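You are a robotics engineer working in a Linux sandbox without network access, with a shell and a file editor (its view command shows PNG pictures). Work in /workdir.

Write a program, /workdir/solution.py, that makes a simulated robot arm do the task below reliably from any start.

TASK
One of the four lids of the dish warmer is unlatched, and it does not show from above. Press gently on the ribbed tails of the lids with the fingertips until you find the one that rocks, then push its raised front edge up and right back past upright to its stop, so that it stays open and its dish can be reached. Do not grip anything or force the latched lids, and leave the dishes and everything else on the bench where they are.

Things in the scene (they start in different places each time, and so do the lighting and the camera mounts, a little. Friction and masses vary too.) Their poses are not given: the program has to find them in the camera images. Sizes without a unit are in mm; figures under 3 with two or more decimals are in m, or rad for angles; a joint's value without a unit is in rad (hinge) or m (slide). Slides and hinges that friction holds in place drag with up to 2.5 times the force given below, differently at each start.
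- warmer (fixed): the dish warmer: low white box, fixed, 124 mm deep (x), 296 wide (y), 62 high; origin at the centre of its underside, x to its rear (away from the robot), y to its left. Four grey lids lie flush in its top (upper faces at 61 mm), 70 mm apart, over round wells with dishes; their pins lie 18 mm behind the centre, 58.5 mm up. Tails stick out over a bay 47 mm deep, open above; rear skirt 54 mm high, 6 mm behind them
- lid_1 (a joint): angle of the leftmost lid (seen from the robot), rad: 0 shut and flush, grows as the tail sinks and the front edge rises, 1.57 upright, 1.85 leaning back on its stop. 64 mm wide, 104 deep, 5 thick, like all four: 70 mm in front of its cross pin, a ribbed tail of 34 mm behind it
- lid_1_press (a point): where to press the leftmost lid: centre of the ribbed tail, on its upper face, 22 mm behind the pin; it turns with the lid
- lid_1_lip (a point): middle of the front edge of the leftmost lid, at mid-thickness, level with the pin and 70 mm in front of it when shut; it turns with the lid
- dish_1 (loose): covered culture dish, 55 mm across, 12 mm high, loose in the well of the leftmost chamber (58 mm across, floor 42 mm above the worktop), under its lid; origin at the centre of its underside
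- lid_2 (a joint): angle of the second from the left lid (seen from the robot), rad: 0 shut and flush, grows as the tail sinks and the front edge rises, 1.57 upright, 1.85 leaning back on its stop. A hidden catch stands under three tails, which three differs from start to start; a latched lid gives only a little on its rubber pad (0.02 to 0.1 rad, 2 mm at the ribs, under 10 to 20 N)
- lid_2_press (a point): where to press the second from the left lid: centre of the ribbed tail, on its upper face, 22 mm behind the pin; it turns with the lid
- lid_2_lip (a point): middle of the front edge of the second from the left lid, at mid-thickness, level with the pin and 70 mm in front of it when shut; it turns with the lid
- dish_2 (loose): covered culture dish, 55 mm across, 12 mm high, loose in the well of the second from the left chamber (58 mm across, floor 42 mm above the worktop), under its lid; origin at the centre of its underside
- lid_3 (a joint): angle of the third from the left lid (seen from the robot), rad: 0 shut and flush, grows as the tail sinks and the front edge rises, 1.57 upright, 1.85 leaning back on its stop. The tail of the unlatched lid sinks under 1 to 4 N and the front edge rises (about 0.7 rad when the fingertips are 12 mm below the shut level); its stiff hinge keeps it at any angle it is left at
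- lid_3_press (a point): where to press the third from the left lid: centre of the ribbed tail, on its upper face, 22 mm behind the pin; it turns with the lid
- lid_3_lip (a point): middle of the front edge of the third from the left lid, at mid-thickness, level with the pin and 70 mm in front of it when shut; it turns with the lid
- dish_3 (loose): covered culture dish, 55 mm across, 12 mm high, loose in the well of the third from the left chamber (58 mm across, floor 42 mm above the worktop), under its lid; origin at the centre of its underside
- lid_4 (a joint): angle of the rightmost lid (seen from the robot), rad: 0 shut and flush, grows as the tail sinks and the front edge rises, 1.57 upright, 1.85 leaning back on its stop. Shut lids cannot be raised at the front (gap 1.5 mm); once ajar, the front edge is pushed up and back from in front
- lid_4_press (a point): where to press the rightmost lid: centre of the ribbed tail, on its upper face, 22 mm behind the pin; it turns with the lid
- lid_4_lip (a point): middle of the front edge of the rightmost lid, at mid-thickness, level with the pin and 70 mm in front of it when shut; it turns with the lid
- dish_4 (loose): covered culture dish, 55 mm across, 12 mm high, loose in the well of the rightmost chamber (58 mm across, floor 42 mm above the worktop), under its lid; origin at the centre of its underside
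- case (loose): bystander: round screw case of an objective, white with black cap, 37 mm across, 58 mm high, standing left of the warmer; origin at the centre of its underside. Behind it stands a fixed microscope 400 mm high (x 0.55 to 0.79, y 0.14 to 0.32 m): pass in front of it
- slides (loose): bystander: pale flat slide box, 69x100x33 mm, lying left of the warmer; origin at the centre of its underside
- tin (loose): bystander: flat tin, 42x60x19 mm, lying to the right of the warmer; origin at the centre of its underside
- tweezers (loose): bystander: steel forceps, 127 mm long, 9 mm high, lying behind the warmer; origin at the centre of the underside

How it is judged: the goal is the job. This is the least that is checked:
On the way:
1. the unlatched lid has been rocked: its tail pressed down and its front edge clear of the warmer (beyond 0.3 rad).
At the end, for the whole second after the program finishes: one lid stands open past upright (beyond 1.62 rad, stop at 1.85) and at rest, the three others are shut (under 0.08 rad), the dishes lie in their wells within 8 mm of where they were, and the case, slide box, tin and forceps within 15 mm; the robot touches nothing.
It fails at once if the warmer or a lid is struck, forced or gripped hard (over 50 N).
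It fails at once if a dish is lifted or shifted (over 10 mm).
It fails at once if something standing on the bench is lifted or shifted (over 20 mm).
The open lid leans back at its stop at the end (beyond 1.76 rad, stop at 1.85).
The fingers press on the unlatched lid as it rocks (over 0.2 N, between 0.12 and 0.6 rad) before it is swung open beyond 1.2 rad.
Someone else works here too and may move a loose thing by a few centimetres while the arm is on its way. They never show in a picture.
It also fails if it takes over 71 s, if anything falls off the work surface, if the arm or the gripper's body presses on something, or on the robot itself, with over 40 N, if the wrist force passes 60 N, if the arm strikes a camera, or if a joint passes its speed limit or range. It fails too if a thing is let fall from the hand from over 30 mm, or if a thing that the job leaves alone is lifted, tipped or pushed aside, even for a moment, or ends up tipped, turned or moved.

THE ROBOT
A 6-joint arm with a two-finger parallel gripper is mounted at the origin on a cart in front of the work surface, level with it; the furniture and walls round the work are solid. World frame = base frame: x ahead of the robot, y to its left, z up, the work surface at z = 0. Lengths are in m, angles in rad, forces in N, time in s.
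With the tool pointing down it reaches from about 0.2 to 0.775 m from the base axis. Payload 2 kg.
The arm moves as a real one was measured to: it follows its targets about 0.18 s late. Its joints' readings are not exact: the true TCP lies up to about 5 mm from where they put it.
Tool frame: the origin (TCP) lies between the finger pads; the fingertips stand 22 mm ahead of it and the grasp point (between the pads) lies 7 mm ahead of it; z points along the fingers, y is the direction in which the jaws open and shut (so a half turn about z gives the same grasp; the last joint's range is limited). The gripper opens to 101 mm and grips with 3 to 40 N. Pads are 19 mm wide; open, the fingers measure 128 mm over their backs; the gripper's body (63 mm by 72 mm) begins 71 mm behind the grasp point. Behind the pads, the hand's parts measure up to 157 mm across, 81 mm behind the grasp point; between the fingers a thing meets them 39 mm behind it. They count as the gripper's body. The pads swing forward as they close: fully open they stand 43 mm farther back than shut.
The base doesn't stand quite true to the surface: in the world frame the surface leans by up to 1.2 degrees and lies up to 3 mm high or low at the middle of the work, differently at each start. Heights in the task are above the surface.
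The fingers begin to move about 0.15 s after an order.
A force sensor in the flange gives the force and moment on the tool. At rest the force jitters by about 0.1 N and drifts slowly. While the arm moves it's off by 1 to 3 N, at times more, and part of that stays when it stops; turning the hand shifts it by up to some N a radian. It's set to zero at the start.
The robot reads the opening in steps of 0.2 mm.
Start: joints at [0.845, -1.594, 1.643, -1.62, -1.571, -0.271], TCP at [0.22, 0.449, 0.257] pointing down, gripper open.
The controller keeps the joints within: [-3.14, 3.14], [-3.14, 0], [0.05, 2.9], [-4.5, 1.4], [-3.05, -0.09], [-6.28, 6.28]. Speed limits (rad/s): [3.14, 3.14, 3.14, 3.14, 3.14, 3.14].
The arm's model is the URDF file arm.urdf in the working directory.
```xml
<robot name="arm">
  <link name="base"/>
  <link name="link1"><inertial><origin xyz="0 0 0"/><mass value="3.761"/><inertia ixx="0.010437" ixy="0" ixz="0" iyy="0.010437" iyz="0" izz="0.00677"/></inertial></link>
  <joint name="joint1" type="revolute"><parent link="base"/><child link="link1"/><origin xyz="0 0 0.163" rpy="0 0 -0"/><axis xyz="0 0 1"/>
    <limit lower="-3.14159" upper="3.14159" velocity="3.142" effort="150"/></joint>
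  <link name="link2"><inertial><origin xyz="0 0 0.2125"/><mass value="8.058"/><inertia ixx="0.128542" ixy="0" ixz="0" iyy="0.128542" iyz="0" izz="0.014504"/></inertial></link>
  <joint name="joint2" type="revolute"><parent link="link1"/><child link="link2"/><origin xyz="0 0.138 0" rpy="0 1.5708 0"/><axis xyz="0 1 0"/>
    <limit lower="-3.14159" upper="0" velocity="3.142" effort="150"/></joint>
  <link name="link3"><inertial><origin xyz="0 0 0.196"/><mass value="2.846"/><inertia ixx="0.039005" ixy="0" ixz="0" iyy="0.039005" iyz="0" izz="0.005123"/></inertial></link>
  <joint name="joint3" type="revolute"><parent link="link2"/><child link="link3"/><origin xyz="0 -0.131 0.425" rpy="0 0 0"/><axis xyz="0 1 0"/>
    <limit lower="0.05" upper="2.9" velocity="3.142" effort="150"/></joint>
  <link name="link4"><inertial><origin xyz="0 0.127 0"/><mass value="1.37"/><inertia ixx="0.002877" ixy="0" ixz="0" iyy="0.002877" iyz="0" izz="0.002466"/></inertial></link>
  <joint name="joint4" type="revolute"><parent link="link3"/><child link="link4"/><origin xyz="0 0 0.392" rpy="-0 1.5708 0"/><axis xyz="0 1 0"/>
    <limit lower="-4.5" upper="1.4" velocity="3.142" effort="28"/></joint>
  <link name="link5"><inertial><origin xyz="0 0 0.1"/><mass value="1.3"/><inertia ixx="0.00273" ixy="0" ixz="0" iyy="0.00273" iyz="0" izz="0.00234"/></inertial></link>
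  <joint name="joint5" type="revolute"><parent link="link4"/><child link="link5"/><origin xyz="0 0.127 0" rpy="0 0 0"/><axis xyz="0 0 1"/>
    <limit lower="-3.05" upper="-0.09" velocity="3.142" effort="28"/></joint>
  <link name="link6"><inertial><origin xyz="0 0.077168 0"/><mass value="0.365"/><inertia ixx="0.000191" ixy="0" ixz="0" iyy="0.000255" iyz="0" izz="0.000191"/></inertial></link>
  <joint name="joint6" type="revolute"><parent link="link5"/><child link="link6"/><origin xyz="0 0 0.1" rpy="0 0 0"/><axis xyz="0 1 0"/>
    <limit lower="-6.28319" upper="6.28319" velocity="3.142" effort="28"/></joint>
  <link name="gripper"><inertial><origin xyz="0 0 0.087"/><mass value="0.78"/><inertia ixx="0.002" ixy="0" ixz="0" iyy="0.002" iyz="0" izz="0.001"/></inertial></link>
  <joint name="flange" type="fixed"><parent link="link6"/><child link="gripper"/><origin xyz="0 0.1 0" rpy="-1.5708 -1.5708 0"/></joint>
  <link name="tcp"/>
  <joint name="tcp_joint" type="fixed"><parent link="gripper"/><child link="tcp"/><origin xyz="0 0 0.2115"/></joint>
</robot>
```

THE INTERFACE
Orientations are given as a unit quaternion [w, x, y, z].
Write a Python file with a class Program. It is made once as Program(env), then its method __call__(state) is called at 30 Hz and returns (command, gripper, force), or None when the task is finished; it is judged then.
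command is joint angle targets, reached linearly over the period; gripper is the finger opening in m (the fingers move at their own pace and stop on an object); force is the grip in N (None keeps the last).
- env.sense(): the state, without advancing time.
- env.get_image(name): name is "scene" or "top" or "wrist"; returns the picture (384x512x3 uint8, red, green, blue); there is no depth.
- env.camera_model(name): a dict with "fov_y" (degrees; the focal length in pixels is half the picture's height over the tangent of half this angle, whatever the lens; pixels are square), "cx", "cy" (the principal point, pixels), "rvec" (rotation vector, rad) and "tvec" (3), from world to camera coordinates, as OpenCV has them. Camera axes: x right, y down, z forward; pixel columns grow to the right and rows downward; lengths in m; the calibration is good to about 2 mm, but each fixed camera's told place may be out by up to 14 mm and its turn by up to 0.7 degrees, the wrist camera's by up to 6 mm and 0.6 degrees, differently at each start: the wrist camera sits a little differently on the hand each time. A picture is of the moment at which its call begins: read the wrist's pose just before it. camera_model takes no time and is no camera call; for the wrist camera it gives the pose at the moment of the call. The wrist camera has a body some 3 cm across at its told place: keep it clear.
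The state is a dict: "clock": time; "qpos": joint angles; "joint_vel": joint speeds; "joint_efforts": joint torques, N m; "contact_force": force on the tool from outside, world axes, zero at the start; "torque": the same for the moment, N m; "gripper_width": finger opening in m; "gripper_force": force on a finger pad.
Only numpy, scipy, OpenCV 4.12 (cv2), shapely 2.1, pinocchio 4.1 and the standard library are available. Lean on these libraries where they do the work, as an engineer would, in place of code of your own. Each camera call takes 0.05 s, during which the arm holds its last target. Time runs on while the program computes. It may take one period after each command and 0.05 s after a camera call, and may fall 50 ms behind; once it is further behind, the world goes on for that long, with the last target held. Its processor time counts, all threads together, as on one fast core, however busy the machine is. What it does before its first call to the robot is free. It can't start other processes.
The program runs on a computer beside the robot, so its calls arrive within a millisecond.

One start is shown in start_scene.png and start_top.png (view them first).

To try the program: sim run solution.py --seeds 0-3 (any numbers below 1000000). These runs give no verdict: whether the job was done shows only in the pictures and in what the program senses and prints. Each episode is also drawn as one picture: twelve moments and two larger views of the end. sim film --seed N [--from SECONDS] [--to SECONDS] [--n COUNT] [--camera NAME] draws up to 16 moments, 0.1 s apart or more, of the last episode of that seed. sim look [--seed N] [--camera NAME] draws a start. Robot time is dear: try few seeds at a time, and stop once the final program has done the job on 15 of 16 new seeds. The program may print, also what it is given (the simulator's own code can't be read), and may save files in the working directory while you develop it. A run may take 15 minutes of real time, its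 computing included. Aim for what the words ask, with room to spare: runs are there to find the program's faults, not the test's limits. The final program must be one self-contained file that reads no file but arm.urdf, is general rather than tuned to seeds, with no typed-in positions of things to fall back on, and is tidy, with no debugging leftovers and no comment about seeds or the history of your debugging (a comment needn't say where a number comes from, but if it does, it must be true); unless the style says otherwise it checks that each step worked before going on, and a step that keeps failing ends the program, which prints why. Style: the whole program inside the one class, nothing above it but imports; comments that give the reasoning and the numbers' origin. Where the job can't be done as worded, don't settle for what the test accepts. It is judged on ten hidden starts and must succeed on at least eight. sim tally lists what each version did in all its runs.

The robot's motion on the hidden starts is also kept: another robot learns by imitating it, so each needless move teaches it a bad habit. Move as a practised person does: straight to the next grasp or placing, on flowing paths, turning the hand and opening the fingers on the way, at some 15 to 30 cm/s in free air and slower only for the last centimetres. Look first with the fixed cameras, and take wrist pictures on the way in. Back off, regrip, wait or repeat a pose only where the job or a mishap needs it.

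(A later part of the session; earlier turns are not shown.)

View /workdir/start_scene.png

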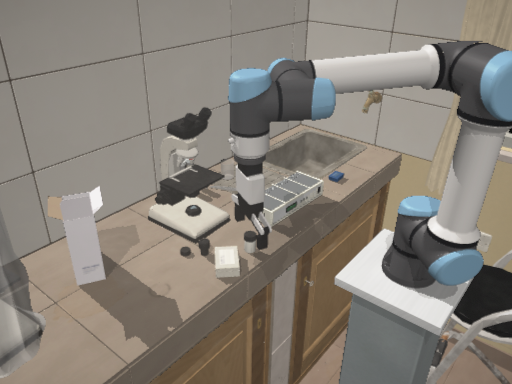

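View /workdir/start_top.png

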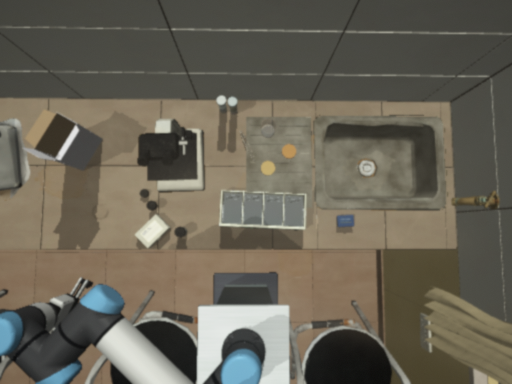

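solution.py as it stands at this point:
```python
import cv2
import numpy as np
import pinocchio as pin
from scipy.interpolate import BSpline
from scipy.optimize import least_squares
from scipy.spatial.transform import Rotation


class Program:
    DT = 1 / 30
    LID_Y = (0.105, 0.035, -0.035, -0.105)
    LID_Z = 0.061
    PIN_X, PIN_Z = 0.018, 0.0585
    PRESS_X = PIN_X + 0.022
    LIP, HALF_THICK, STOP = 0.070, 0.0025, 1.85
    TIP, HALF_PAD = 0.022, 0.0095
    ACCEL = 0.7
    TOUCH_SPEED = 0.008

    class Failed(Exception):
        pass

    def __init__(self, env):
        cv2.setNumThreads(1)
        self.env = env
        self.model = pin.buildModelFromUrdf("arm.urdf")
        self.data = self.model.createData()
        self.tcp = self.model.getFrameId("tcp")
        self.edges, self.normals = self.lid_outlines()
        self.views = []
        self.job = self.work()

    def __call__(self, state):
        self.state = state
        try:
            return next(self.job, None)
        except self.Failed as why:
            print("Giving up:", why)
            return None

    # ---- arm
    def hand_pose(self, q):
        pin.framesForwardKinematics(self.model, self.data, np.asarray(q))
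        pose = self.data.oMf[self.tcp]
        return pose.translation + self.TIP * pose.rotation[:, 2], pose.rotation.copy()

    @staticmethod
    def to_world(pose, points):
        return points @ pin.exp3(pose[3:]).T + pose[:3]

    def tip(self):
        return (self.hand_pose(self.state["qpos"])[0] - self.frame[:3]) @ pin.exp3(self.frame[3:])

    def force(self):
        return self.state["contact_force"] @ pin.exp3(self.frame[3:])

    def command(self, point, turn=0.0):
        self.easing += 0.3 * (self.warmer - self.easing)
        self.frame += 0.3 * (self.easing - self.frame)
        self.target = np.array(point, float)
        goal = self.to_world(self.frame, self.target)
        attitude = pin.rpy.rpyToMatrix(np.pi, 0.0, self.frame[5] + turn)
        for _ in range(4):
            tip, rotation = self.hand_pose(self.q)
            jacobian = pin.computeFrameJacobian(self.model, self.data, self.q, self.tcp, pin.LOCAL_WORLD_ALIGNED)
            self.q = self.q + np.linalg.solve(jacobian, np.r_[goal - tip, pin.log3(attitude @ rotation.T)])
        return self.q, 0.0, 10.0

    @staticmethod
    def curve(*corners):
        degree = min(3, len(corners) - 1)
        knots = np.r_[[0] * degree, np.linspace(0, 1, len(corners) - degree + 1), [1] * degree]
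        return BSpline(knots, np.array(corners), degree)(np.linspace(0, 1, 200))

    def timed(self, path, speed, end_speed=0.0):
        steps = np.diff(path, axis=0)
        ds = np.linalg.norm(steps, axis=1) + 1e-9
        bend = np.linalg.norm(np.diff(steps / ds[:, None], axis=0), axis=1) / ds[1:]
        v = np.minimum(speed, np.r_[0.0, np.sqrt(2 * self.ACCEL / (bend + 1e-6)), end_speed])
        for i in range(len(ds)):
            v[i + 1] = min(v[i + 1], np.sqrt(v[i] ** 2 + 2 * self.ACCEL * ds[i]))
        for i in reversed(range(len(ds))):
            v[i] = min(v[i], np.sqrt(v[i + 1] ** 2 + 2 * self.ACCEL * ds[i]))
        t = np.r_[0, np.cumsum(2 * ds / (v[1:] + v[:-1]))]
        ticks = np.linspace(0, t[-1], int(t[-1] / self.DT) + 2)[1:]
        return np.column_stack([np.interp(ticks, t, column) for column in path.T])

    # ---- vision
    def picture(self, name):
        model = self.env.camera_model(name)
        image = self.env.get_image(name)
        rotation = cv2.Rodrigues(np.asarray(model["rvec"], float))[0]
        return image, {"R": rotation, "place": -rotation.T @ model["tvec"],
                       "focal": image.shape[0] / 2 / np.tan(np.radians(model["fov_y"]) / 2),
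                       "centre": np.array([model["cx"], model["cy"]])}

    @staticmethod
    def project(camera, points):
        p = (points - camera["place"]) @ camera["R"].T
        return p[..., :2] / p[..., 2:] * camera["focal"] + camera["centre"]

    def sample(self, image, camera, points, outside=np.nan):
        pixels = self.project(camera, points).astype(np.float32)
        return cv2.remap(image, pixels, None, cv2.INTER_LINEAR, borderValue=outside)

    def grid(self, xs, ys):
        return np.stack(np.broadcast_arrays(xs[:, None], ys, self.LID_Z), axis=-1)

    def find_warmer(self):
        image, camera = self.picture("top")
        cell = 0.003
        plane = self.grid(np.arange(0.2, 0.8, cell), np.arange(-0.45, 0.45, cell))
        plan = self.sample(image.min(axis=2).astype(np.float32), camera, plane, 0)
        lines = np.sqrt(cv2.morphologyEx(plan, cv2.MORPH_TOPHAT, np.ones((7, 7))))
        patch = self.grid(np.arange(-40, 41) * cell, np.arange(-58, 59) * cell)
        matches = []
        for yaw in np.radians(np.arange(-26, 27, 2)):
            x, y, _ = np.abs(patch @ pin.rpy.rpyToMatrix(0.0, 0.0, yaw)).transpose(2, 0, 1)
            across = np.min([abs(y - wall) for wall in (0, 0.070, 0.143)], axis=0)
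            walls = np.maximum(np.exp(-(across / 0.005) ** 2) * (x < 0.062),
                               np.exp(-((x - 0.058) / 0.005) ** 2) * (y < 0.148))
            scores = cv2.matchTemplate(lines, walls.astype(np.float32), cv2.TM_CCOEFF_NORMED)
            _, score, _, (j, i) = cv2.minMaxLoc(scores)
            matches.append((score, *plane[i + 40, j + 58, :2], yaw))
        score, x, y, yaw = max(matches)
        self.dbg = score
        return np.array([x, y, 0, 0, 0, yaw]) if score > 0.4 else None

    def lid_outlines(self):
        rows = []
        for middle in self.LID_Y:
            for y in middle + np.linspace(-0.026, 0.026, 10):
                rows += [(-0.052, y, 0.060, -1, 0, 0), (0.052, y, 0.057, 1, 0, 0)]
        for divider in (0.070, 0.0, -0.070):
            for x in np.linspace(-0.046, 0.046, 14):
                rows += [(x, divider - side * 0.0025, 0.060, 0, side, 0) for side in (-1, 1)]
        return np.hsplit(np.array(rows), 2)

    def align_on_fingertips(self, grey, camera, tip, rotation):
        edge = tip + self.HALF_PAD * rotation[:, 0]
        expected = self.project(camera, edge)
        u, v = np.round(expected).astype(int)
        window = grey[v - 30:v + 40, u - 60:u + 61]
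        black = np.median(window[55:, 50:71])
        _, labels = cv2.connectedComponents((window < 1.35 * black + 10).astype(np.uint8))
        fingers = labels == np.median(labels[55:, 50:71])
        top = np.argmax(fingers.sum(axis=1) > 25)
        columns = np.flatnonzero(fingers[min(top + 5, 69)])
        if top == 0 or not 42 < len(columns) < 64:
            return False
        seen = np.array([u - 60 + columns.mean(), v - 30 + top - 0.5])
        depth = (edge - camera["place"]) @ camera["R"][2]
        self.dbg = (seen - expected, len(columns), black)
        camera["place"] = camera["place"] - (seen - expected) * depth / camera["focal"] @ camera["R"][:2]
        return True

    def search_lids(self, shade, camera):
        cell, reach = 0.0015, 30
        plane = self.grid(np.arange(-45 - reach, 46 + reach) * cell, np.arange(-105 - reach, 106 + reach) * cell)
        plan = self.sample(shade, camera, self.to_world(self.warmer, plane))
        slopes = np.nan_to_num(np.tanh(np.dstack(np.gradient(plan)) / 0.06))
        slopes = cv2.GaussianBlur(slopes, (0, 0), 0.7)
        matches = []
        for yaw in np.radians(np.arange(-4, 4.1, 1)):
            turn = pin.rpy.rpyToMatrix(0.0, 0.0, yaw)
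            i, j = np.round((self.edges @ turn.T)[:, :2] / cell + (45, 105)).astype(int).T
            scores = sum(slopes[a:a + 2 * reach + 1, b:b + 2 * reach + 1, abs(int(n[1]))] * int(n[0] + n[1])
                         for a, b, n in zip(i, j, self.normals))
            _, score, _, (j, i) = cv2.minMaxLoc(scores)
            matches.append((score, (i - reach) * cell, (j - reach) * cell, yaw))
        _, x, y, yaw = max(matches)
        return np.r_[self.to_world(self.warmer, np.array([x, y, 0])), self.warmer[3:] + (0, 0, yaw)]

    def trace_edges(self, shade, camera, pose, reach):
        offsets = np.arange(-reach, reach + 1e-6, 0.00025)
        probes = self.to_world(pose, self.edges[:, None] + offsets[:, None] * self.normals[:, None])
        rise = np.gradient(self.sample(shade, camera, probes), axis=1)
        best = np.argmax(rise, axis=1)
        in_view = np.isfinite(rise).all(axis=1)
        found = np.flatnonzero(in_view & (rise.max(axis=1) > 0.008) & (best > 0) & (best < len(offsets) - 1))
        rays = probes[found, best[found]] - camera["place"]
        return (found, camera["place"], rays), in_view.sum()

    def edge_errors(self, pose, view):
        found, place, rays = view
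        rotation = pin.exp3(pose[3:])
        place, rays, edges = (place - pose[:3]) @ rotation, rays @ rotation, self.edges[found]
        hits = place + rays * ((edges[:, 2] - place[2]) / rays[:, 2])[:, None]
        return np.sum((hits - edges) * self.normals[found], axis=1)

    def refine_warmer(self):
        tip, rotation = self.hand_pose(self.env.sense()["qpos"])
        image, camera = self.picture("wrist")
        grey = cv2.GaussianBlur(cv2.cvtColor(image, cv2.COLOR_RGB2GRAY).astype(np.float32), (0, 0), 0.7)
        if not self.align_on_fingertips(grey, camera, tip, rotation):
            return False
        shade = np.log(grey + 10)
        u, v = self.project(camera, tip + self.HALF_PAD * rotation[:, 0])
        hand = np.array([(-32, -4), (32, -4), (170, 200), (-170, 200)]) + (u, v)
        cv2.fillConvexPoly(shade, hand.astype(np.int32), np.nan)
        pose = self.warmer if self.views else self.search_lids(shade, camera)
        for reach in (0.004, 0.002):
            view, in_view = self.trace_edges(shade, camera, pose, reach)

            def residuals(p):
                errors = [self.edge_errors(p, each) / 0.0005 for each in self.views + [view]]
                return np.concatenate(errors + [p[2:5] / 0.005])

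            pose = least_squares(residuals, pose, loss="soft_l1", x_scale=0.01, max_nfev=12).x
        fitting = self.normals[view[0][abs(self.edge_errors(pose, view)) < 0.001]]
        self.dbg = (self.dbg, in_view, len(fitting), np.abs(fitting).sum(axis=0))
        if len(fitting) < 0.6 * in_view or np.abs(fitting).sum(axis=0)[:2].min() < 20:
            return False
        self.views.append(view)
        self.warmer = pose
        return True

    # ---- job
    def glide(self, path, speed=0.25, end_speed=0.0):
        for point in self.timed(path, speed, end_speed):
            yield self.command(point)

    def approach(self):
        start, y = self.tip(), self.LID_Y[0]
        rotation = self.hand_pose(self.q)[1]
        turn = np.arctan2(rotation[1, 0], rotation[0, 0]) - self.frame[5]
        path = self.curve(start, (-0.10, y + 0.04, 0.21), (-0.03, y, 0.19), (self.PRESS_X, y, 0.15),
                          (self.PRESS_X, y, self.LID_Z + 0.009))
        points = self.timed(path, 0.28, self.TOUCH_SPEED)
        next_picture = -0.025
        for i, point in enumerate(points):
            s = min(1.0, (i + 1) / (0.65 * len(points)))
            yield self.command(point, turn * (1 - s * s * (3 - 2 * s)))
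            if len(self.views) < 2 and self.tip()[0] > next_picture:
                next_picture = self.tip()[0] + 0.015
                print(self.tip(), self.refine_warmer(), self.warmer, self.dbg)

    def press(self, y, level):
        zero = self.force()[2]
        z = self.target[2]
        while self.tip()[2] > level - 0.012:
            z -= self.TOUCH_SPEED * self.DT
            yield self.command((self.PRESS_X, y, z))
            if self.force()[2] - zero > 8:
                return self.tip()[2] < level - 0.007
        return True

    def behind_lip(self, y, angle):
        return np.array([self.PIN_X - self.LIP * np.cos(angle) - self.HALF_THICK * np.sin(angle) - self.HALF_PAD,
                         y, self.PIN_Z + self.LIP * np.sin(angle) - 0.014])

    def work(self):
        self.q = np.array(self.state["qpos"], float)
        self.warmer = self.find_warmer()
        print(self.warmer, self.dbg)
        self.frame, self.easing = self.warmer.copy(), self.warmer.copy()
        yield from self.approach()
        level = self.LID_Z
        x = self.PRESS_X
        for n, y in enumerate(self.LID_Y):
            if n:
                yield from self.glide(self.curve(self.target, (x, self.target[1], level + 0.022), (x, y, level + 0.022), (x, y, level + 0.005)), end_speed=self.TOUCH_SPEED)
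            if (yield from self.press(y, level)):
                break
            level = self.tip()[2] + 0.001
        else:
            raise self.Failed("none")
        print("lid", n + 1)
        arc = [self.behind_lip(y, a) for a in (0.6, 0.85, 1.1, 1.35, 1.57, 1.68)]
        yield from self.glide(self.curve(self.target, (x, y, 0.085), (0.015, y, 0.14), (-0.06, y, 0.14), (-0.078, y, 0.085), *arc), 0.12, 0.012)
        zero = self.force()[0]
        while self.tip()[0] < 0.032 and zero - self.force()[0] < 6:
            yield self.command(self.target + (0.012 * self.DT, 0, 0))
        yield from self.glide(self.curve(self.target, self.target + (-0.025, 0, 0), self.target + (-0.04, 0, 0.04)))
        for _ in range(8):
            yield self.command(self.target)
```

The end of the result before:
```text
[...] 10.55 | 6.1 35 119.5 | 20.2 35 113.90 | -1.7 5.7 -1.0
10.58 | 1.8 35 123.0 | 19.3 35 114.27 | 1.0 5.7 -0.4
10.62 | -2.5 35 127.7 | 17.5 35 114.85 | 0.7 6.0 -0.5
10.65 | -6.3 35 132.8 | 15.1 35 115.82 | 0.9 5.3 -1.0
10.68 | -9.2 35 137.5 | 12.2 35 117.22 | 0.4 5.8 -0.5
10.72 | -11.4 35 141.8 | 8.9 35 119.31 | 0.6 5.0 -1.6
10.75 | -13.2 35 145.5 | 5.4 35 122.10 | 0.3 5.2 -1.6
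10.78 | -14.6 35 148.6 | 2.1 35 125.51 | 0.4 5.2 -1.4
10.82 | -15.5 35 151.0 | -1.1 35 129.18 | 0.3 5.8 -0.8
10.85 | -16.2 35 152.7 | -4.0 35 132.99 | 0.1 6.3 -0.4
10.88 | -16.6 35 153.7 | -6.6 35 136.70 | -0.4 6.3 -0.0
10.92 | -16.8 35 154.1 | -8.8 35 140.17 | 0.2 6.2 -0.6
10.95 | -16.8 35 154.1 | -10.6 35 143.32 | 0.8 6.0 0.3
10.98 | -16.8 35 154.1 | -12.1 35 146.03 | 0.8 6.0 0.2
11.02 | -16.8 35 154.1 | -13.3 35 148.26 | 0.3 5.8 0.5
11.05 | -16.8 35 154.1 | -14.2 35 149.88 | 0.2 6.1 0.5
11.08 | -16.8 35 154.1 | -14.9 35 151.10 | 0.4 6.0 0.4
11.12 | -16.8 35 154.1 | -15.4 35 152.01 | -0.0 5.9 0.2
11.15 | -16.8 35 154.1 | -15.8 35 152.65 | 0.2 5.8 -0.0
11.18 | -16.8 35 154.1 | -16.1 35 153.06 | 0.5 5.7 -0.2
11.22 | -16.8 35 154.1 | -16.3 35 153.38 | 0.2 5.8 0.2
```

```bash
cd /workdir; cat > c.py <<'E'
from solution import *
import glob,pickle,time
np.set_printoptions(precision=4,suppress=True,linewidth=200)
class Env:
    def camera_model(s,n): return s.e[1]
    def get_image(s,n): return s.e[2]
    def sense(s): return s.e[4]
V=[];ims=[]
for f in sorted(glob.glob('d/v_*'))+['d/r_27682.pk']:
    L=pickle.load(open(f,'rb'))
    top,ws=(L[1],L[2:4]) if 'v_' in f else (L[1][0],L[1][1:3])
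    E=Env();P=Program(E);E.e=top;w=P.find_warmer()
    for e in ws:
        E.e=e;P.warmer=w;P.views=[];ok=P.refine_warmer();print(ok,P.warmer)
        if not ok: continue
        im,cam=P.picture('wrist');v=P.views[0];V.append((P.warmer,v,cam));cam['place']=v[1]
        er=P.edge_errors(P.warmer,v);n=P.normals[v[0]]
        im=cv2.resize(im,None,fx=2,fy=2)
        for a,b in zip(P.project(cam,P.to_world(P.warmer,P.edges[v[0]])),P.project(cam,P.to_world(P.warmer,P.edges[v[0]]+n*er[:,None]*8))):
            cv2.line(im,(a*2+1).astype(int),(b*2+1).astype(int),(255,0,0),2);cv2.circle(im,(a*2+1).astype(int),2,(0,255,0),-1)
        ims.append(im[:480])
cv2.imwrite('m.png',np.vstack([np.hstack([ims[1],ims[3]]),np.hstack([ims[5],ims[7]])])[...,::-1])
def res(p):
    o=[]
    for i,(w,v,c) in enumerate(V):
        r=v[2]@c['R'].T;r/=r[:,2:];r[:,:2]*=1+p[0]*(r[:,:2]**2).sum(1)[:,None];q=p[4+6*i:10+6*i];n=P.normals[v[0]]
        o+=[(P.edge_errors(q,(v[0],v[1],r@c['R']))-p[1]*abs(n[:,0])-p[2]*abs(n[:,1]))/.0003,q[2:5]/.01]
    return np.concatenate(o)
r=least_squares(res,np.r_[0,0,0,0,np.concatenate([v[0] for v in V])],loss='cauchy',x_scale=.01).x;print(r[:4]);print(r[4:].reshape(-1,6))
E
python3 c.py
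```

View /workdir/m.png

```text
True [ 0.4725 -0.13    0.0001  0.0068 -0.0011  0.0853]
True [ 0.4731 -0.1306  0.0001 -0.0033  0.0006  0.0923]
True [ 0.4823 -0.0646  0.0021 -0.0019  0.0011  0.017 ]
True [ 0.4828 -0.0644  0.0047  0.0051  0.0226  0.016 ]
True [ 0.4938 -0.0746 -0.0013  0.0061 -0.0032 -0.0956]
True [ 0.4958 -0.0733  0.0016  0.025   0.0123 -0.0999]
True [ 0.4832 -0.0636  0.0038  0.0025  0.0133  0.0129]
True [ 0.4828 -0.0692 -0.0024 -0.0526 -0.0863  0.041 ]
[      0.0006       0.0006       0.0005 1116644.9855]
[[ 0.4736 -0.1287  0.002   0.0197 -0.001   0.0821]
 [ 0.474  -0.1309 -0.0012 -0.0033 -0.0249  0.0928]
 [ 0.4828 -0.0657  0.0008 -0.0151 -0.0032  0.0208]
 [ 0.4832 -0.0649  0.0031  0.0025  0.0052  0.0171]
 [ 0.4949 -0.0742 -0.0004  0.0117 -0.0075 -0.0969]
 [ 0.4962 -0.0739  0.0001  0.0198 -0.0058 -0.0986]
 [ 0.4828 -0.065   0.0013 -0.0059  0.0108  0.015 ]
 [ 0.4841 -0.0695 -0.0022 -0.0581 -0.1098  0.0492]]
```

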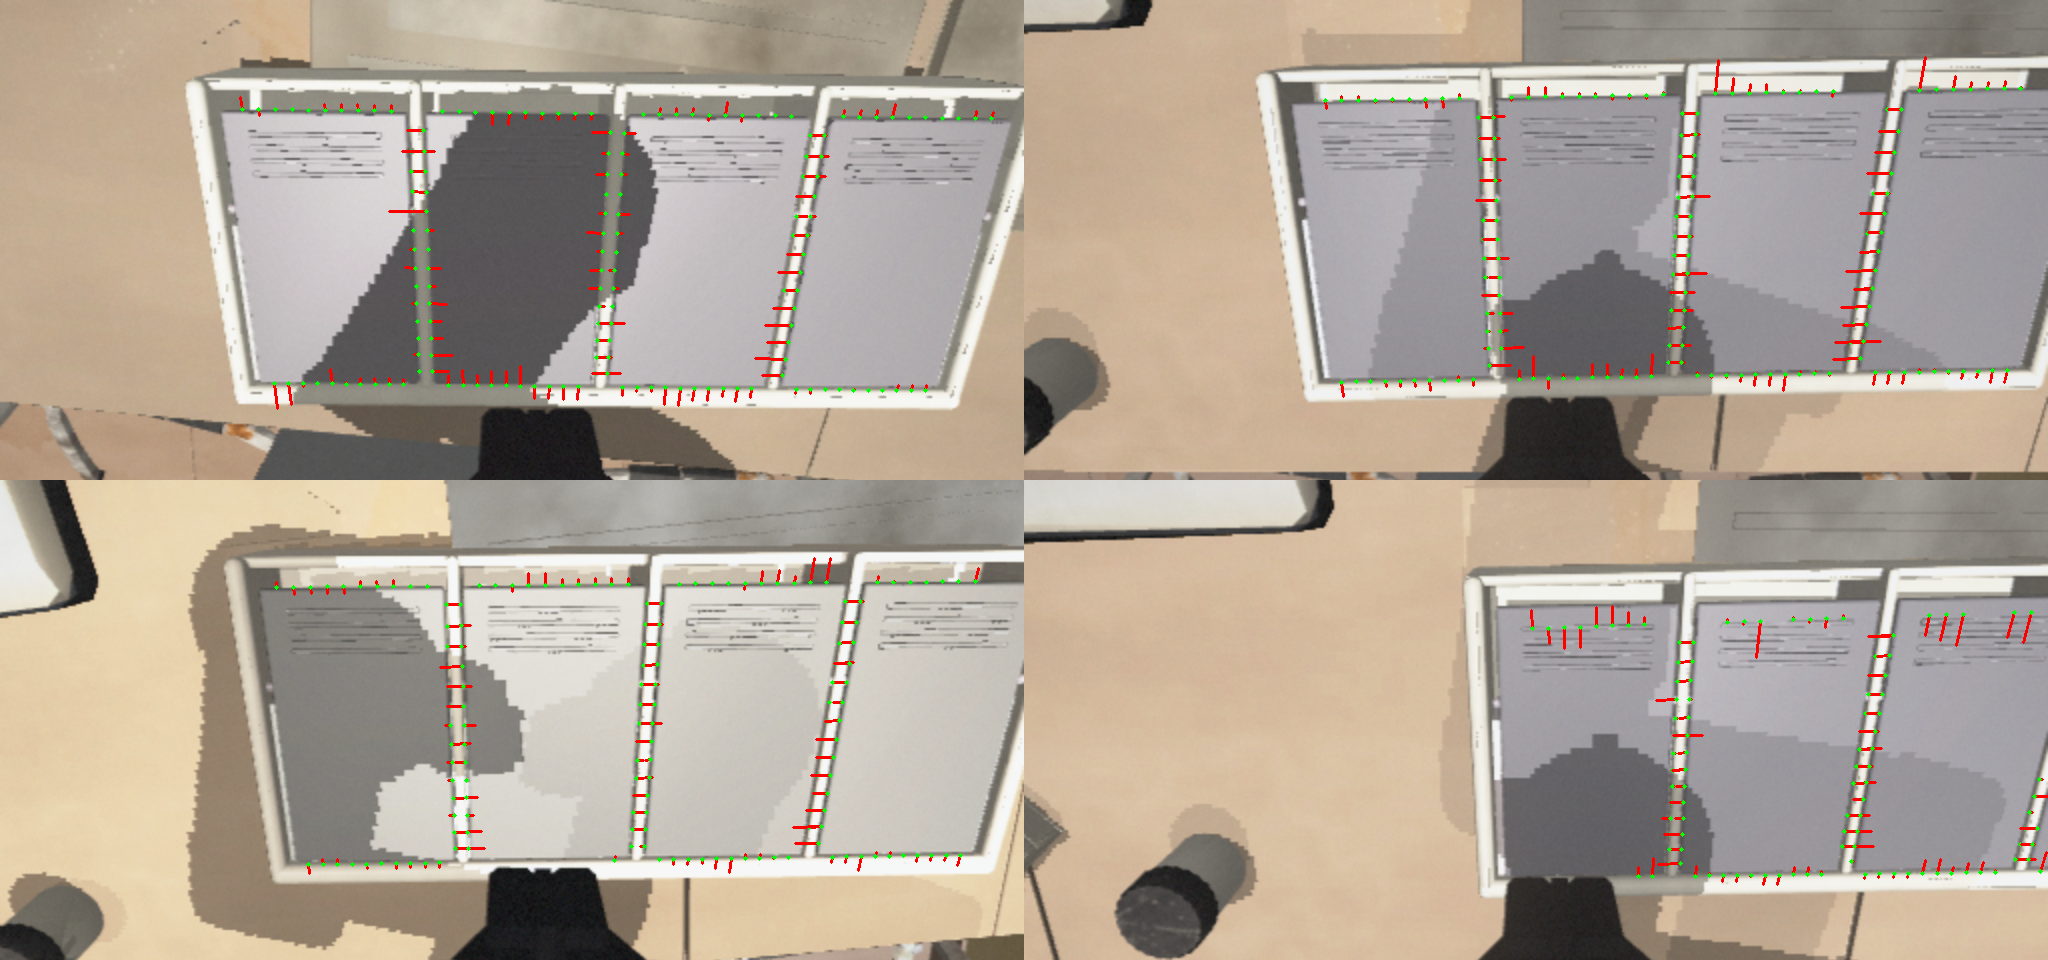

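```bash
cd /workdir; cat > solution.py <<'E'
import cv2
import numpy as np
import pinocchio as pin
from scipy.interpolate import BSpline
from scipy.optimize import least_squares


class Program:
    """Finds the unlatched lid of the dish warmer by touch and swings it back to its stop.

    The top camera places the warmer roughly and wrist pictures taken on the way in place it
    finely. The shut fingers, pointing down, press the tails from left to right (the arm comes
    from the left) until one sinks, then pass over the raised lid and push it open from in front.

    Units are m, rad, N and s. A pose is (x, y, z, yaw). Paths are those of the fingertips, in the
    warmer's frame. The steps are generators that yield one command per period.
    """

    DT = 1 / 30

    # Sizes from the task description.
    LID_Y = (0.105, 0.035, -0.035, -0.105)
    LID_Z = 0.061
    PIN_X, PIN_Z = 0.018, 0.0585
    PRESS_X = PIN_X + 0.022
    LIP, HALF_THICK, STOP = 0.070, 0.0025, 1.85
    TIP, HALF_PAD = 0.022, 0.0095

    ACCEL = 0.7
    # A catch or the stop feels about 10 N/mm stiff and the arm runs on for about 0.1 s after
    # it is called back, so meeting one at this speed overshoots by less than 10 N.
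    TOUCH_SPEED = 0.009

    class Failed(Exception):
        """A step cannot be completed; the message says why."""

    def __init__(self, env):
        cv2.setNumThreads(1)
        self.env = env
        self.model = pin.buildModelFromUrdf("arm.urdf")
        self.data = self.model.createData()
        self.tcp = self.model.getFrameId("tcp")
        self.edges, self.normals = self.warmer_edges()
        self.state = None
        self.q = self.target = None       # last command: joints, fingertips
        self.warmer = None                # best estimate of the warmer's pose
        self.easing = self.frame = None   # the same smoothed once and twice, to steer by
        self.views = []                   # edges measured in the accepted wrist pictures
        self.level = self.LID_Z           # height of the shut lids, updated by touch
        self.doubt = 0.006                # its uncertainty: at first the wrist camera's 6 mm
        self.job = self.work()

    def __call__(self, state):
        self.state = state
        return next(self.job, None)

    # ------------------------------------------------------------------ the job

    def work(self):
        try:
            self.find_warmer()
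            yield from self.approach()
            y = yield from self.find_free_lid()
            yield from self.open_lid(y)
            print(f"Lid {self.LID_Y.index(y) + 1} stands open at its stop.")
        except self.Failed as why:
            print("Giving up:", why)

    def approach(self):
        """One sweep to just above the first tail, shutting and turning the hand on the way."""
        self.q = np.array(self.state["qpos"], float)
        self.easing, self.frame = self.warmer.copy(), self.warmer.copy()
        turn = pin.rpy.matrixToRpy(self.hand_pose(self.q)[1])[2] - self.frame[3]
        # Coming in from the front keeps the wrist camera, which sticks out to the rear, clear of
        # the microscope, and gives it a view of the whole depth of the warmer.
        y = self.LID_Y[0]
        path = self.curve(self.tip(), (-0.11, y + 0.02, 0.21), (-0.03, y - 0.01, 0.19),
                          (self.PRESS_X, y, 0.15), self.above_tail(y))
        points = self.timed(path, 0.28, self.TOUCH_SPEED)
        picture_at = -0.025
        for i, point in enumerate(points, 1):
            s = min(1.0, i / (0.65 * len(points)))
            yield self.command(point, turn * (1 - s * s * (3 - 2 * s)))
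            if len(self.views) < 2 and self.tip()[0] > picture_at:
                picture_at = self.tip()[0] + 0.012
                self.refine_warmer()
            if point[2] < self.LID_Z + 0.02 and not self.views:
                raise self.Failed("the wrist camera cannot make out the lids")

    def above_tail(self, y):
        return self.PRESS_X, y, self.level + self.doubt + 0.002

    def find_free_lid(self):
        """Presses the tails in turn and returns the y of the lid that rocked."""
        # The flat fingertips bear on a tilting tail with their front edge, 12.5 mm behind the pin,
        # so the 4 N given for 22 mm become 7 N. If no lid yields to 10 N, go back along the row
        # more firmly.
        tries = [(y, 10.0) for y in self.LID_Y] + [(y, 18.0) for y in reversed(self.LID_Y)]
        for i, (y, limit) in enumerate(tries):
            if i:
                here, clear = self.tip(), self.level + 0.022
                hop = self.curve(here, (*here[:2], clear), (self.PRESS_X, y, clear), self.above_tail(y))
                yield from self.glide(hop, 0.25, self.TOUCH_SPEED)
            if (yield from self.press(y, limit)):
                return y
        yield from self.withdraw(0.0)
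        raise self.Failed("none of the lids rocks")

    def press(self, y, limit):
        """Lowers the fingertips onto a tail: True if it sinks, False if it holds against limit."""
        heights, forces = [], []
        touched, zero = False, self.force()[2]
        speed = self.TOUCH_SPEED
        while True:
            yield self.command((self.PRESS_X, y, self.target[2] - speed * self.DT))
            z = self.tip()[2]
            heights.append(z)
            forces.append(self.force()[2])
            # The sensor's offset wanders, so a touch is told by a step in the force.
            if not touched and len(forces) >= 8 and z < self.level + self.doubt + 0.002:
                zero = np.median(forces[-8:-3])
                if min(forces[-2:]) - zero > 1.4:
                    touched, lowest = True, min(self.level - self.doubt, heights[-2])
                    self.level, self.doubt = heights[-2], 0.002   # 1.2 degrees over 70 mm, rounded up
            # A catch gives 2 mm: a tail clearly below that is free and may be followed faster.
            sinking = z < (lowest if touched else self.level - self.doubt) - 0.003
            if sinking:
                speed = min(0.025, speed + 0.004)
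            if forces[-1] - zero > limit + 5.0 * sinking:
                return z < self.level - 0.006
            if z < self.level - 0.011 and sinking:   # the arm's lag adds a mm or two
                return True

    def pushing_place(self, y, angle):
        """Where the fingertips are when the pads' rear side meets the lip of a lid at this angle."""
        # The pads grip well: on a low lid, a lip that had to slide up them would jam. So they
        # start 24 mm below the lip and climb faster than it, and their friction helps to lift it.
        overlap = np.interp(angle, (0.6, 1.4), (0.024, 0.013))
        return np.array([self.PIN_X - self.LIP * np.cos(angle) - self.HALF_THICK * np.sin(angle) - self.HALF_PAD,
                         y, self.PIN_Z + self.LIP * np.sin(angle) - overlap + self.level - self.LID_Z])

    def open_lid(self, y):
        """Loops over the rocked lid, pushes it back to its stop, lets go and looks at it."""
        # The loop clears the lip of a lid rocked to anywhere between 0.5 and 1.1 rad.
        loop = [(x, y, self.level + z) for x, z in
                [(self.PRESS_X, 0.025), (0.015, 0.078), (-0.055, 0.078), (-0.070, 0.030), (-0.064, 0.010)]]
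        arc = [self.pushing_place(y, angle) for angle in np.linspace(0.6, 1.68, 8)]
        path = self.curve(self.tip(), *loop, *arc)
        in_free_air = np.arange(len(path)) < np.argmin(path[:, 0])
        zero = None
        for point in self.timed(path, np.where(in_free_air, 0.22, 0.08), self.TOUCH_SPEED):
            yield self.command(point)
            if zero is None and self.tip()[0] < self.PIN_X:
                zero = self.force()
            if zero is not None and np.linalg.norm(self.force() - zero) > 18.0:
                yield from self.withdraw(0.03)
                raise self.Failed("the lid jams on its way up")
        yield from self.push_to_stop()
        yield from self.withdraw(0.03)

    def push_to_stop(self):
        """Creeps to the rear until the lid is felt to meet its stop."""
        # Past upright it is the fingertips' rear edge that bears on the lid's underside.
        height = self.target[2] - (self.level - self.HALF_THICK)
        at_stop = self.PIN_X - height / np.tan(self.STOP) - self.HALF_THICK / np.sin(self.STOP) - self.HALF_PAD
        pushes = []
        while self.tip()[0] < at_stop + 0.008:
            yield self.command(self.target + (self.TOUCH_SPEED * self.DT, 0, 0))
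            pushes.append(-self.force()[0])
            # The hinge drags evenly; only the stop makes the force climb.
            if pushes[-1] - np.median(pushes[-15:]) > 4.0:
                return True
        return False

    def withdraw(self, forward):
        """Leaves a contact towards the robot and upwards, and comes to rest."""
        here = self.tip()
        yield from self.glide(self.curve(here, here + (-0.7 * forward, 0, 0.005), here + (-forward, 0, 0.045)), 0.2)
        for _ in range(8):   # the arm's lag
            yield self.command(self.target)

    # ------------------------------------------------------------------ moving

    @staticmethod
    def turned(yaw):
        return pin.rpy.rpyToMatrix(0.0, 0.0, float(yaw))

    def to_world(self, pose, points):
        return points @ self.turned(pose[3]).T + pose[:3]

    def hand_pose(self, q):
        """World position of the fingertips and rotation of the tool."""
        pin.framesForwardKinematics(self.model, self.data, np.asarray(q))
        pose = self.data.oMf[self.tcp]
        return pose.translation + self.TIP * pose.rotation[:, 2], pose.rotation.copy()

    def tip(self):
        """Measured place of the fingertips, in the warmer's frame."""
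        return (self.hand_pose(self.state["qpos"])[0] - self.frame[:3]) @ self.turned(self.frame[3])

    def force(self):
        """Measured force on the tool, in the warmer's axes."""
        return self.state["contact_force"] @ self.turned(self.frame[3])

    def command(self, point, turn=0.0):
        """The command that puts the shut fingertips at point, the jaws across the lids plus turn."""
        # A new estimate of the warmer is blended in, so that it bends the path without a jolt.
        self.easing += 0.3 * (self.warmer - self.easing)
        self.frame += 0.3 * (self.easing - self.frame)
        self.target = np.array(point, float)
        goal = self.to_world(self.frame, self.target)
        attitude = pin.rpy.rpyToMatrix(np.pi, 0.0, self.frame[3] + turn)
        for _ in range(4):   # Newton steps from the last command
            tip, rotation = self.hand_pose(self.q)
            jacobian = pin.computeFrameJacobian(self.model, self.data, self.q, self.tcp, pin.LOCAL_WORLD_ALIGNED)
            self.q = self.q + np.linalg.solve(jacobian, np.r_[goal - tip, pin.log3(attitude @ rotation.T)])
        return self.q, 0.0, 10.0

    @staticmethod
    def curve(*corners):
        """Points on a smooth path from the first corner to the last, rounding the others."""
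        degree = min(3, len(corners) - 1)
        knots = np.r_[[0] * degree, np.linspace(0, 1, len(corners) - degree + 1), [1] * degree]
        return BSpline(knots, np.array(corners), degree)(np.linspace(0, 1, 200))

    def timed(self, path, speed, end_speed):
        """One point per period along path, from rest, easing in and out and slowing in bends."""
        steps = np.diff(path, axis=0)
        ds = np.linalg.norm(steps, axis=1) + 1e-9
        bend = np.linalg.norm(np.diff(steps / ds[:, None], axis=0), axis=1) / ds[1:]
        v = np.minimum(speed, np.r_[0.0, np.sqrt(2 * self.ACCEL / (bend + 1e-6)), end_speed])
        for i in range(len(ds)):
            v[i + 1] = min(v[i + 1], np.sqrt(v[i] ** 2 + 2 * self.ACCEL * ds[i]))
        for i in reversed(range(len(ds))):
            v[i] = min(v[i], np.sqrt(v[i + 1] ** 2 + 2 * self.ACCEL * ds[i]))
        t = np.r_[0, np.cumsum(2 * ds / (v[1:] + v[:-1]))]
        ticks = np.linspace(0, t[-1], int(t[-1] / self.DT) + 2)[1:]
        return np.column_stack([np.interp(ticks, t, column) for column in path.T])

    def glide(self, path, speed, end_speed=0.0):
        for point in self.timed(path, speed, end_speed):
            yield self.command(point)

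    # ------------------------------------------------------------------ seeing

    def picture(self, name):
        model = self.env.camera_model(name)
        image = self.env.get_image(name)
        rotation = cv2.Rodrigues(np.asarray(model["rvec"], float))[0]
        return image, {"R": rotation, "place": -rotation.T @ model["tvec"],
                       "focal": image.shape[0] / 2 / np.tan(np.radians(model["fov_y"]) / 2),
                       "centre": np.array([model["cx"], model["cy"]])}

    @staticmethod
    def project(camera, points):
        p = (points - camera["place"]) @ camera["R"].T
        return p[..., :2] / p[..., 2:] * camera["focal"] + camera["centre"]

    def sample(self, image, camera, points, outside=np.nan):
        """The picture's values at a 2-D array of world points."""
        pixels = self.project(camera, points).astype(np.float32)
        return cv2.remap(image, pixels, None, cv2.INTER_LINEAR, borderValue=outside)

    def grid(self, xs, ys):
        return np.stack(np.broadcast_arrays(xs[:, None], ys, self.LID_Z), axis=-1)

    def find_warmer(self):
        """Places the warmer by matching its white rim and dividers in a plan of the bench."""
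        cell = 0.003   # about a pixel of the top camera
        bench = self.grid(np.arange(0.2, 0.8, cell), np.arange(-0.45, 0.45, cell))
        patch = self.grid(np.arange(-40, 41) * cell, np.arange(-58, 59) * cell)
        for _ in range(3):
            image, camera = self.picture("top")
            plan = self.sample(image.min(axis=2).astype(np.float32), camera, bench, 0)
            white_lines = np.sqrt(cv2.morphologyEx(plan, cv2.MORPH_TOPHAT, np.ones((7, 7))))
            matches = []
            for yaw in np.radians(np.arange(-26, 27, 2)):
                x, y, _ = np.abs(patch @ self.turned(yaw)).transpose(2, 0, 1)
                across = np.min([abs(y - wall) for wall in (0, 0.070, 0.143)], axis=0)
                walls = np.maximum(np.exp(-(across / 0.005) ** 2) * (x < 0.062),
                                   np.exp(-((x - 0.058) / 0.005) ** 2) * (y < 0.148))
                scores = cv2.matchTemplate(white_lines, walls.astype(np.float32), cv2.TM_CCOEFF_NORMED)
                _, score, _, (j, i) = cv2.minMaxLoc(scores)
                matches.append((score, *bench[i + 40, j + 58, :2], 0.0, yaw))
            score, *pose = max(matches)
            if score > 0.35:
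                self.warmer = np.array(pose)
                return
        raise self.Failed("the top camera does not show the warmer")

    def warmer_edges(self):
        """Points on edges of the warmer's top, and at each the direction from darker to lighter."""
        lengthwise = [(-0.0615, 0.058, 1),   # bench to front rim
                      (-0.0535, 0.060, -1),  # lid and its gap to front rim
                      (0.052, 0.057, 1),     # end of the tail to the bay
                      (0.062, 0.052, -1)]    # rear face to top of the skirt
        rows = [(x, middle + y, z, side, 0, 0) for x, z, side in lengthwise
                for middle in self.LID_Y for y in np.linspace(-0.025, 0.025, 8)]
        rows += [(x, divider - side * 0.002, 0.060, 0, side, 0) for divider in (0.070, 0.0, -0.070)
                 for side in (-1, 1) for x in np.linspace(-0.046, 0.046, 12)]
        return np.hsplit(np.array(rows), 2)

    def wrist_view(self):
        """Log brightness (alike in light and shadow), the hand blanked out, and the camera.

        The camera's told place is corrected so that the fingertips fall where they are seen:
        what is measured then is right relative to them. Returns None if they are not made out.
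        """
        tip, rotation = self.hand_pose(self.env.sense()["qpos"])
        image, camera = self.picture("wrist")
        grey = cv2.GaussianBlur(cv2.cvtColor(image, cv2.COLOR_RGB2GRAY).astype(np.float32), (0, 0), 0.7)
        edge = tip + self.HALF_PAD * rotation[:, 0]
        expected = self.project(camera, edge)
        corner = np.round(expected).astype(int) - (60, 30)
        window = grey[corner[1]:corner[1] + 70, corner[0]:corner[0] + 121]
        inside = np.s_[55:, 50:71]   # on the black fingers, whatever the camera's error
        _, labels = cv2.connectedComponents((window < 1.35 * np.median(window[inside]) + 10).astype(np.uint8))
        fingers = labels == np.median(labels[inside])
        top = np.argmax(fingers[:60].sum(axis=1) > 25)
        columns = np.flatnonzero(fingers[top + 5])
        if top == 0 or not 42 < len(columns) < 64:   # the shut tips show about 53 pixels wide
            return None
        seen = corner + (columns.mean(), top - 0.5)
        depth = (edge - camera["place"]) @ camera["R"][2]
        camera["place"] -= (seen - expected) * depth / camera["focal"] @ camera["R"][:2]
        shade = np.log(grey + 10)
        hand = seen + [(-32, -4), (32, -4), (170, 200), (-170, 200)]
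        cv2.fillConvexPoly(shade, hand.astype(np.int32), np.nan)
        return shade, camera

    def refine_warmer(self):
        """Fits the warmer's pose to a new wrist picture and the earlier ones; drops a poor fit."""
        seen = self.wrist_view()
        if seen is None:
            return
        pose = self.warmer if self.views else self.search_edges(*seen)
        for reach in (0.003, 0.002):
            view, in_view = self.trace_edges(*seen, pose, reach)
            pose = least_squares(self.edge_errors, pose, args=(self.views + [view],),
                                 loss="soft_l1", f_scale=0.0005, max_nfev=12).x
        fitting = self.normals[view[0][abs(self.edge_errors(pose, [view])) < 0.0015]]
        enough = len(fitting) > 0.6 * in_view and abs(fitting[:, :2]).sum(axis=0).min() >= 20
        if enough and abs(pose[2]) < 0.018:
            self.views.append(view)
            self.warmer = pose

    def search_edges(self, shade, camera):
        """The pose near the top camera's estimate (within 39 mm) at which most edges show."""
        cell, reach, half = 0.0015, 26, np.array([50, 95])
        plane = self.grid(*(np.arange(-n - reach, n + reach + 1) * cell for n in half))
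        kinds = (self.normals[:, 1] != 0) + 2 * (self.normals.sum(axis=1) < 0)   # +x, +y, -x, -y
        size, matches = 2 * reach + 1, []
        for z in (-0.008, -0.003, 0.003, 0.008):
            plan = self.sample(shade, camera, self.to_world(self.warmer + (0, 0, z, 0), plane))
            # Saturated, so that a strong shadow edge counts no more than a faint true one.
            slopes = np.nan_to_num(np.tanh(np.array(np.gradient(plan)) / 0.08))
            rises = [cv2.GaussianBlur(np.maximum(slope, 0), (0, 0), 0.8) for slope in (*slopes, *-slopes)]
            for yaw in np.radians(np.arange(-3, 4)):
                cells = np.round((self.edges @ self.turned(yaw).T)[:, :2] / cell + half).astype(int)
                scores = sum(rises[kind][i:i + size, j:j + size] for kind, (i, j) in zip(kinds, cells.tolist()))
                _, score, _, (j, i) = cv2.minMaxLoc(scores)
                matches.append((score, (i - reach) * cell, (j - reach) * cell, z, yaw))
        _, *shift, yaw = max(matches)
        return np.r_[self.to_world(self.warmer, np.array(shift)), self.warmer[3] + yaw]

    def trace_edges(self, shade, camera, pose, reach):
        """Looks across each edge for the steepest rise: (which, camera place, rays), number in view."""
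        offsets = np.arange(-reach, reach + 1e-6, 0.00025)
        probes = self.to_world(pose, self.edges[:, None] + offsets[:, None] * self.normals[:, None])
        rise = np.gradient(self.sample(shade, camera, probes), axis=1)
        best = np.argmax(rise, axis=1)
        in_view = np.isfinite(rise).all(axis=1)
        found = np.flatnonzero(in_view & (rise.max(axis=1) > 0.008) & (best > 0) & (best < len(offsets) - 1))
        return (found, camera["place"], probes[found, best[found]] - camera["place"]), in_view.sum()

    def edge_errors(self, pose, views):
        """How far the traced rays pass from their edges if the warmer has this pose."""
        rotation, errors = self.turned(pose[3]), []
        for found, place, rays in views:
            place, rays, edges = (place - pose[:3]) @ rotation, rays @ rotation, self.edges[found]
            hits = place + rays * ((edges[:, 2] - place[2]) / rays[:, 2])[:, None]
            errors.append(np.sum((hits - edges) * self.normals[found], axis=1))
        return np.concatenate(errors)
E
cat > b.py <<'E'
from solution import *
import glob,pickle,time,sys
np.set_printoptions(precision=4,suppress=True,linewidth=200)
class Env:
    def camera_model(s,n): return s.e[1]
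    def get_image(s,n): return s.e[2]
    def sense(s): return s.e[4]
if __name__=='__main__':
  for f in sorted(glob.glob('d/[vr]_*')):
    L=pickle.load(open(f,'rb'))
    top,ws=(L[1],L[2:6]) if 'v_' in f else (L[1][0],[e for e in L[1] if e[0]=='wrist'])
    E=Env();P=Program(E);E.e=top;P.find_warmer();w=P.warmer;print(f,w)
    for e in ws:
        E.e=e;P.warmer=w;P.views=[];t=time.time();P.refine_warmer();t=time.time()-t
        if P.views:
            v,n=P.trace_edges(*P.wrist_view(),P.warmer,.002);print('  ',P.warmer,n,round((abs(P.edge_errors(P.warmer,[v]))<.0015).sum()/n,2),round(t,3))
        else: print('   FAIL',P.wrist_view() is None)
E
python3 b.py
```

```text
d/r_27682.pk [ 0.473 -0.057  0.     0.   ]
   [ 0.484  -0.0645  0.0015  0.017 ] 146 0.98 0.031
   [ 0.4838 -0.0642  0.0025  0.0166] 137 0.91 0.026
   [ 0.4844 -0.065   0.0033  0.0175] 184 0.88 0.025
d/v_0.467_-0.141.pk [ 0.467  -0.141   0.      0.1047]
   [ 0.4734 -0.1304 -0.0003  0.0885] 136 0.93 0.025
   [ 0.473  -0.1305 -0.001   0.0932] 193 0.94 0.026
   [ 0.4727 -0.1307 -0.0018  0.0926] 165 0.91 0.025
   [ 0.472  -0.1311 -0.0019  0.0924] 130 0.85 0.026
d/v_0.473_-0.057.pk [ 0.473 -0.057  0.     0.   ]
   [ 0.4836 -0.0644  0.0023  0.0181] 124 1.0 0.027
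   [ 0.4839 -0.0649  0.0031  0.0169] 189 0.95 0.028
   [ 0.4841 -0.0647  0.0035  0.0171] 157 0.97 0.029
   [ 0.4842 -0.0653  0.0028  0.017 ] 121 0.89 0.03
d/v_0.491_-0.072.pk [ 0.491  -0.072   0.     -0.1047]
   [ 0.4946 -0.0751 -0.0016 -0.0942] 130 0.99 0.026
   [ 0.4962 -0.0749 -0.0003 -0.0953] 182 0.98 0.028
   [ 0.4963 -0.0746 -0.0007 -0.0932] 156 0.93 0.028
   [ 0.4955 -0.0749 -0.0021 -0.0939] 121 0.82 0.027
```

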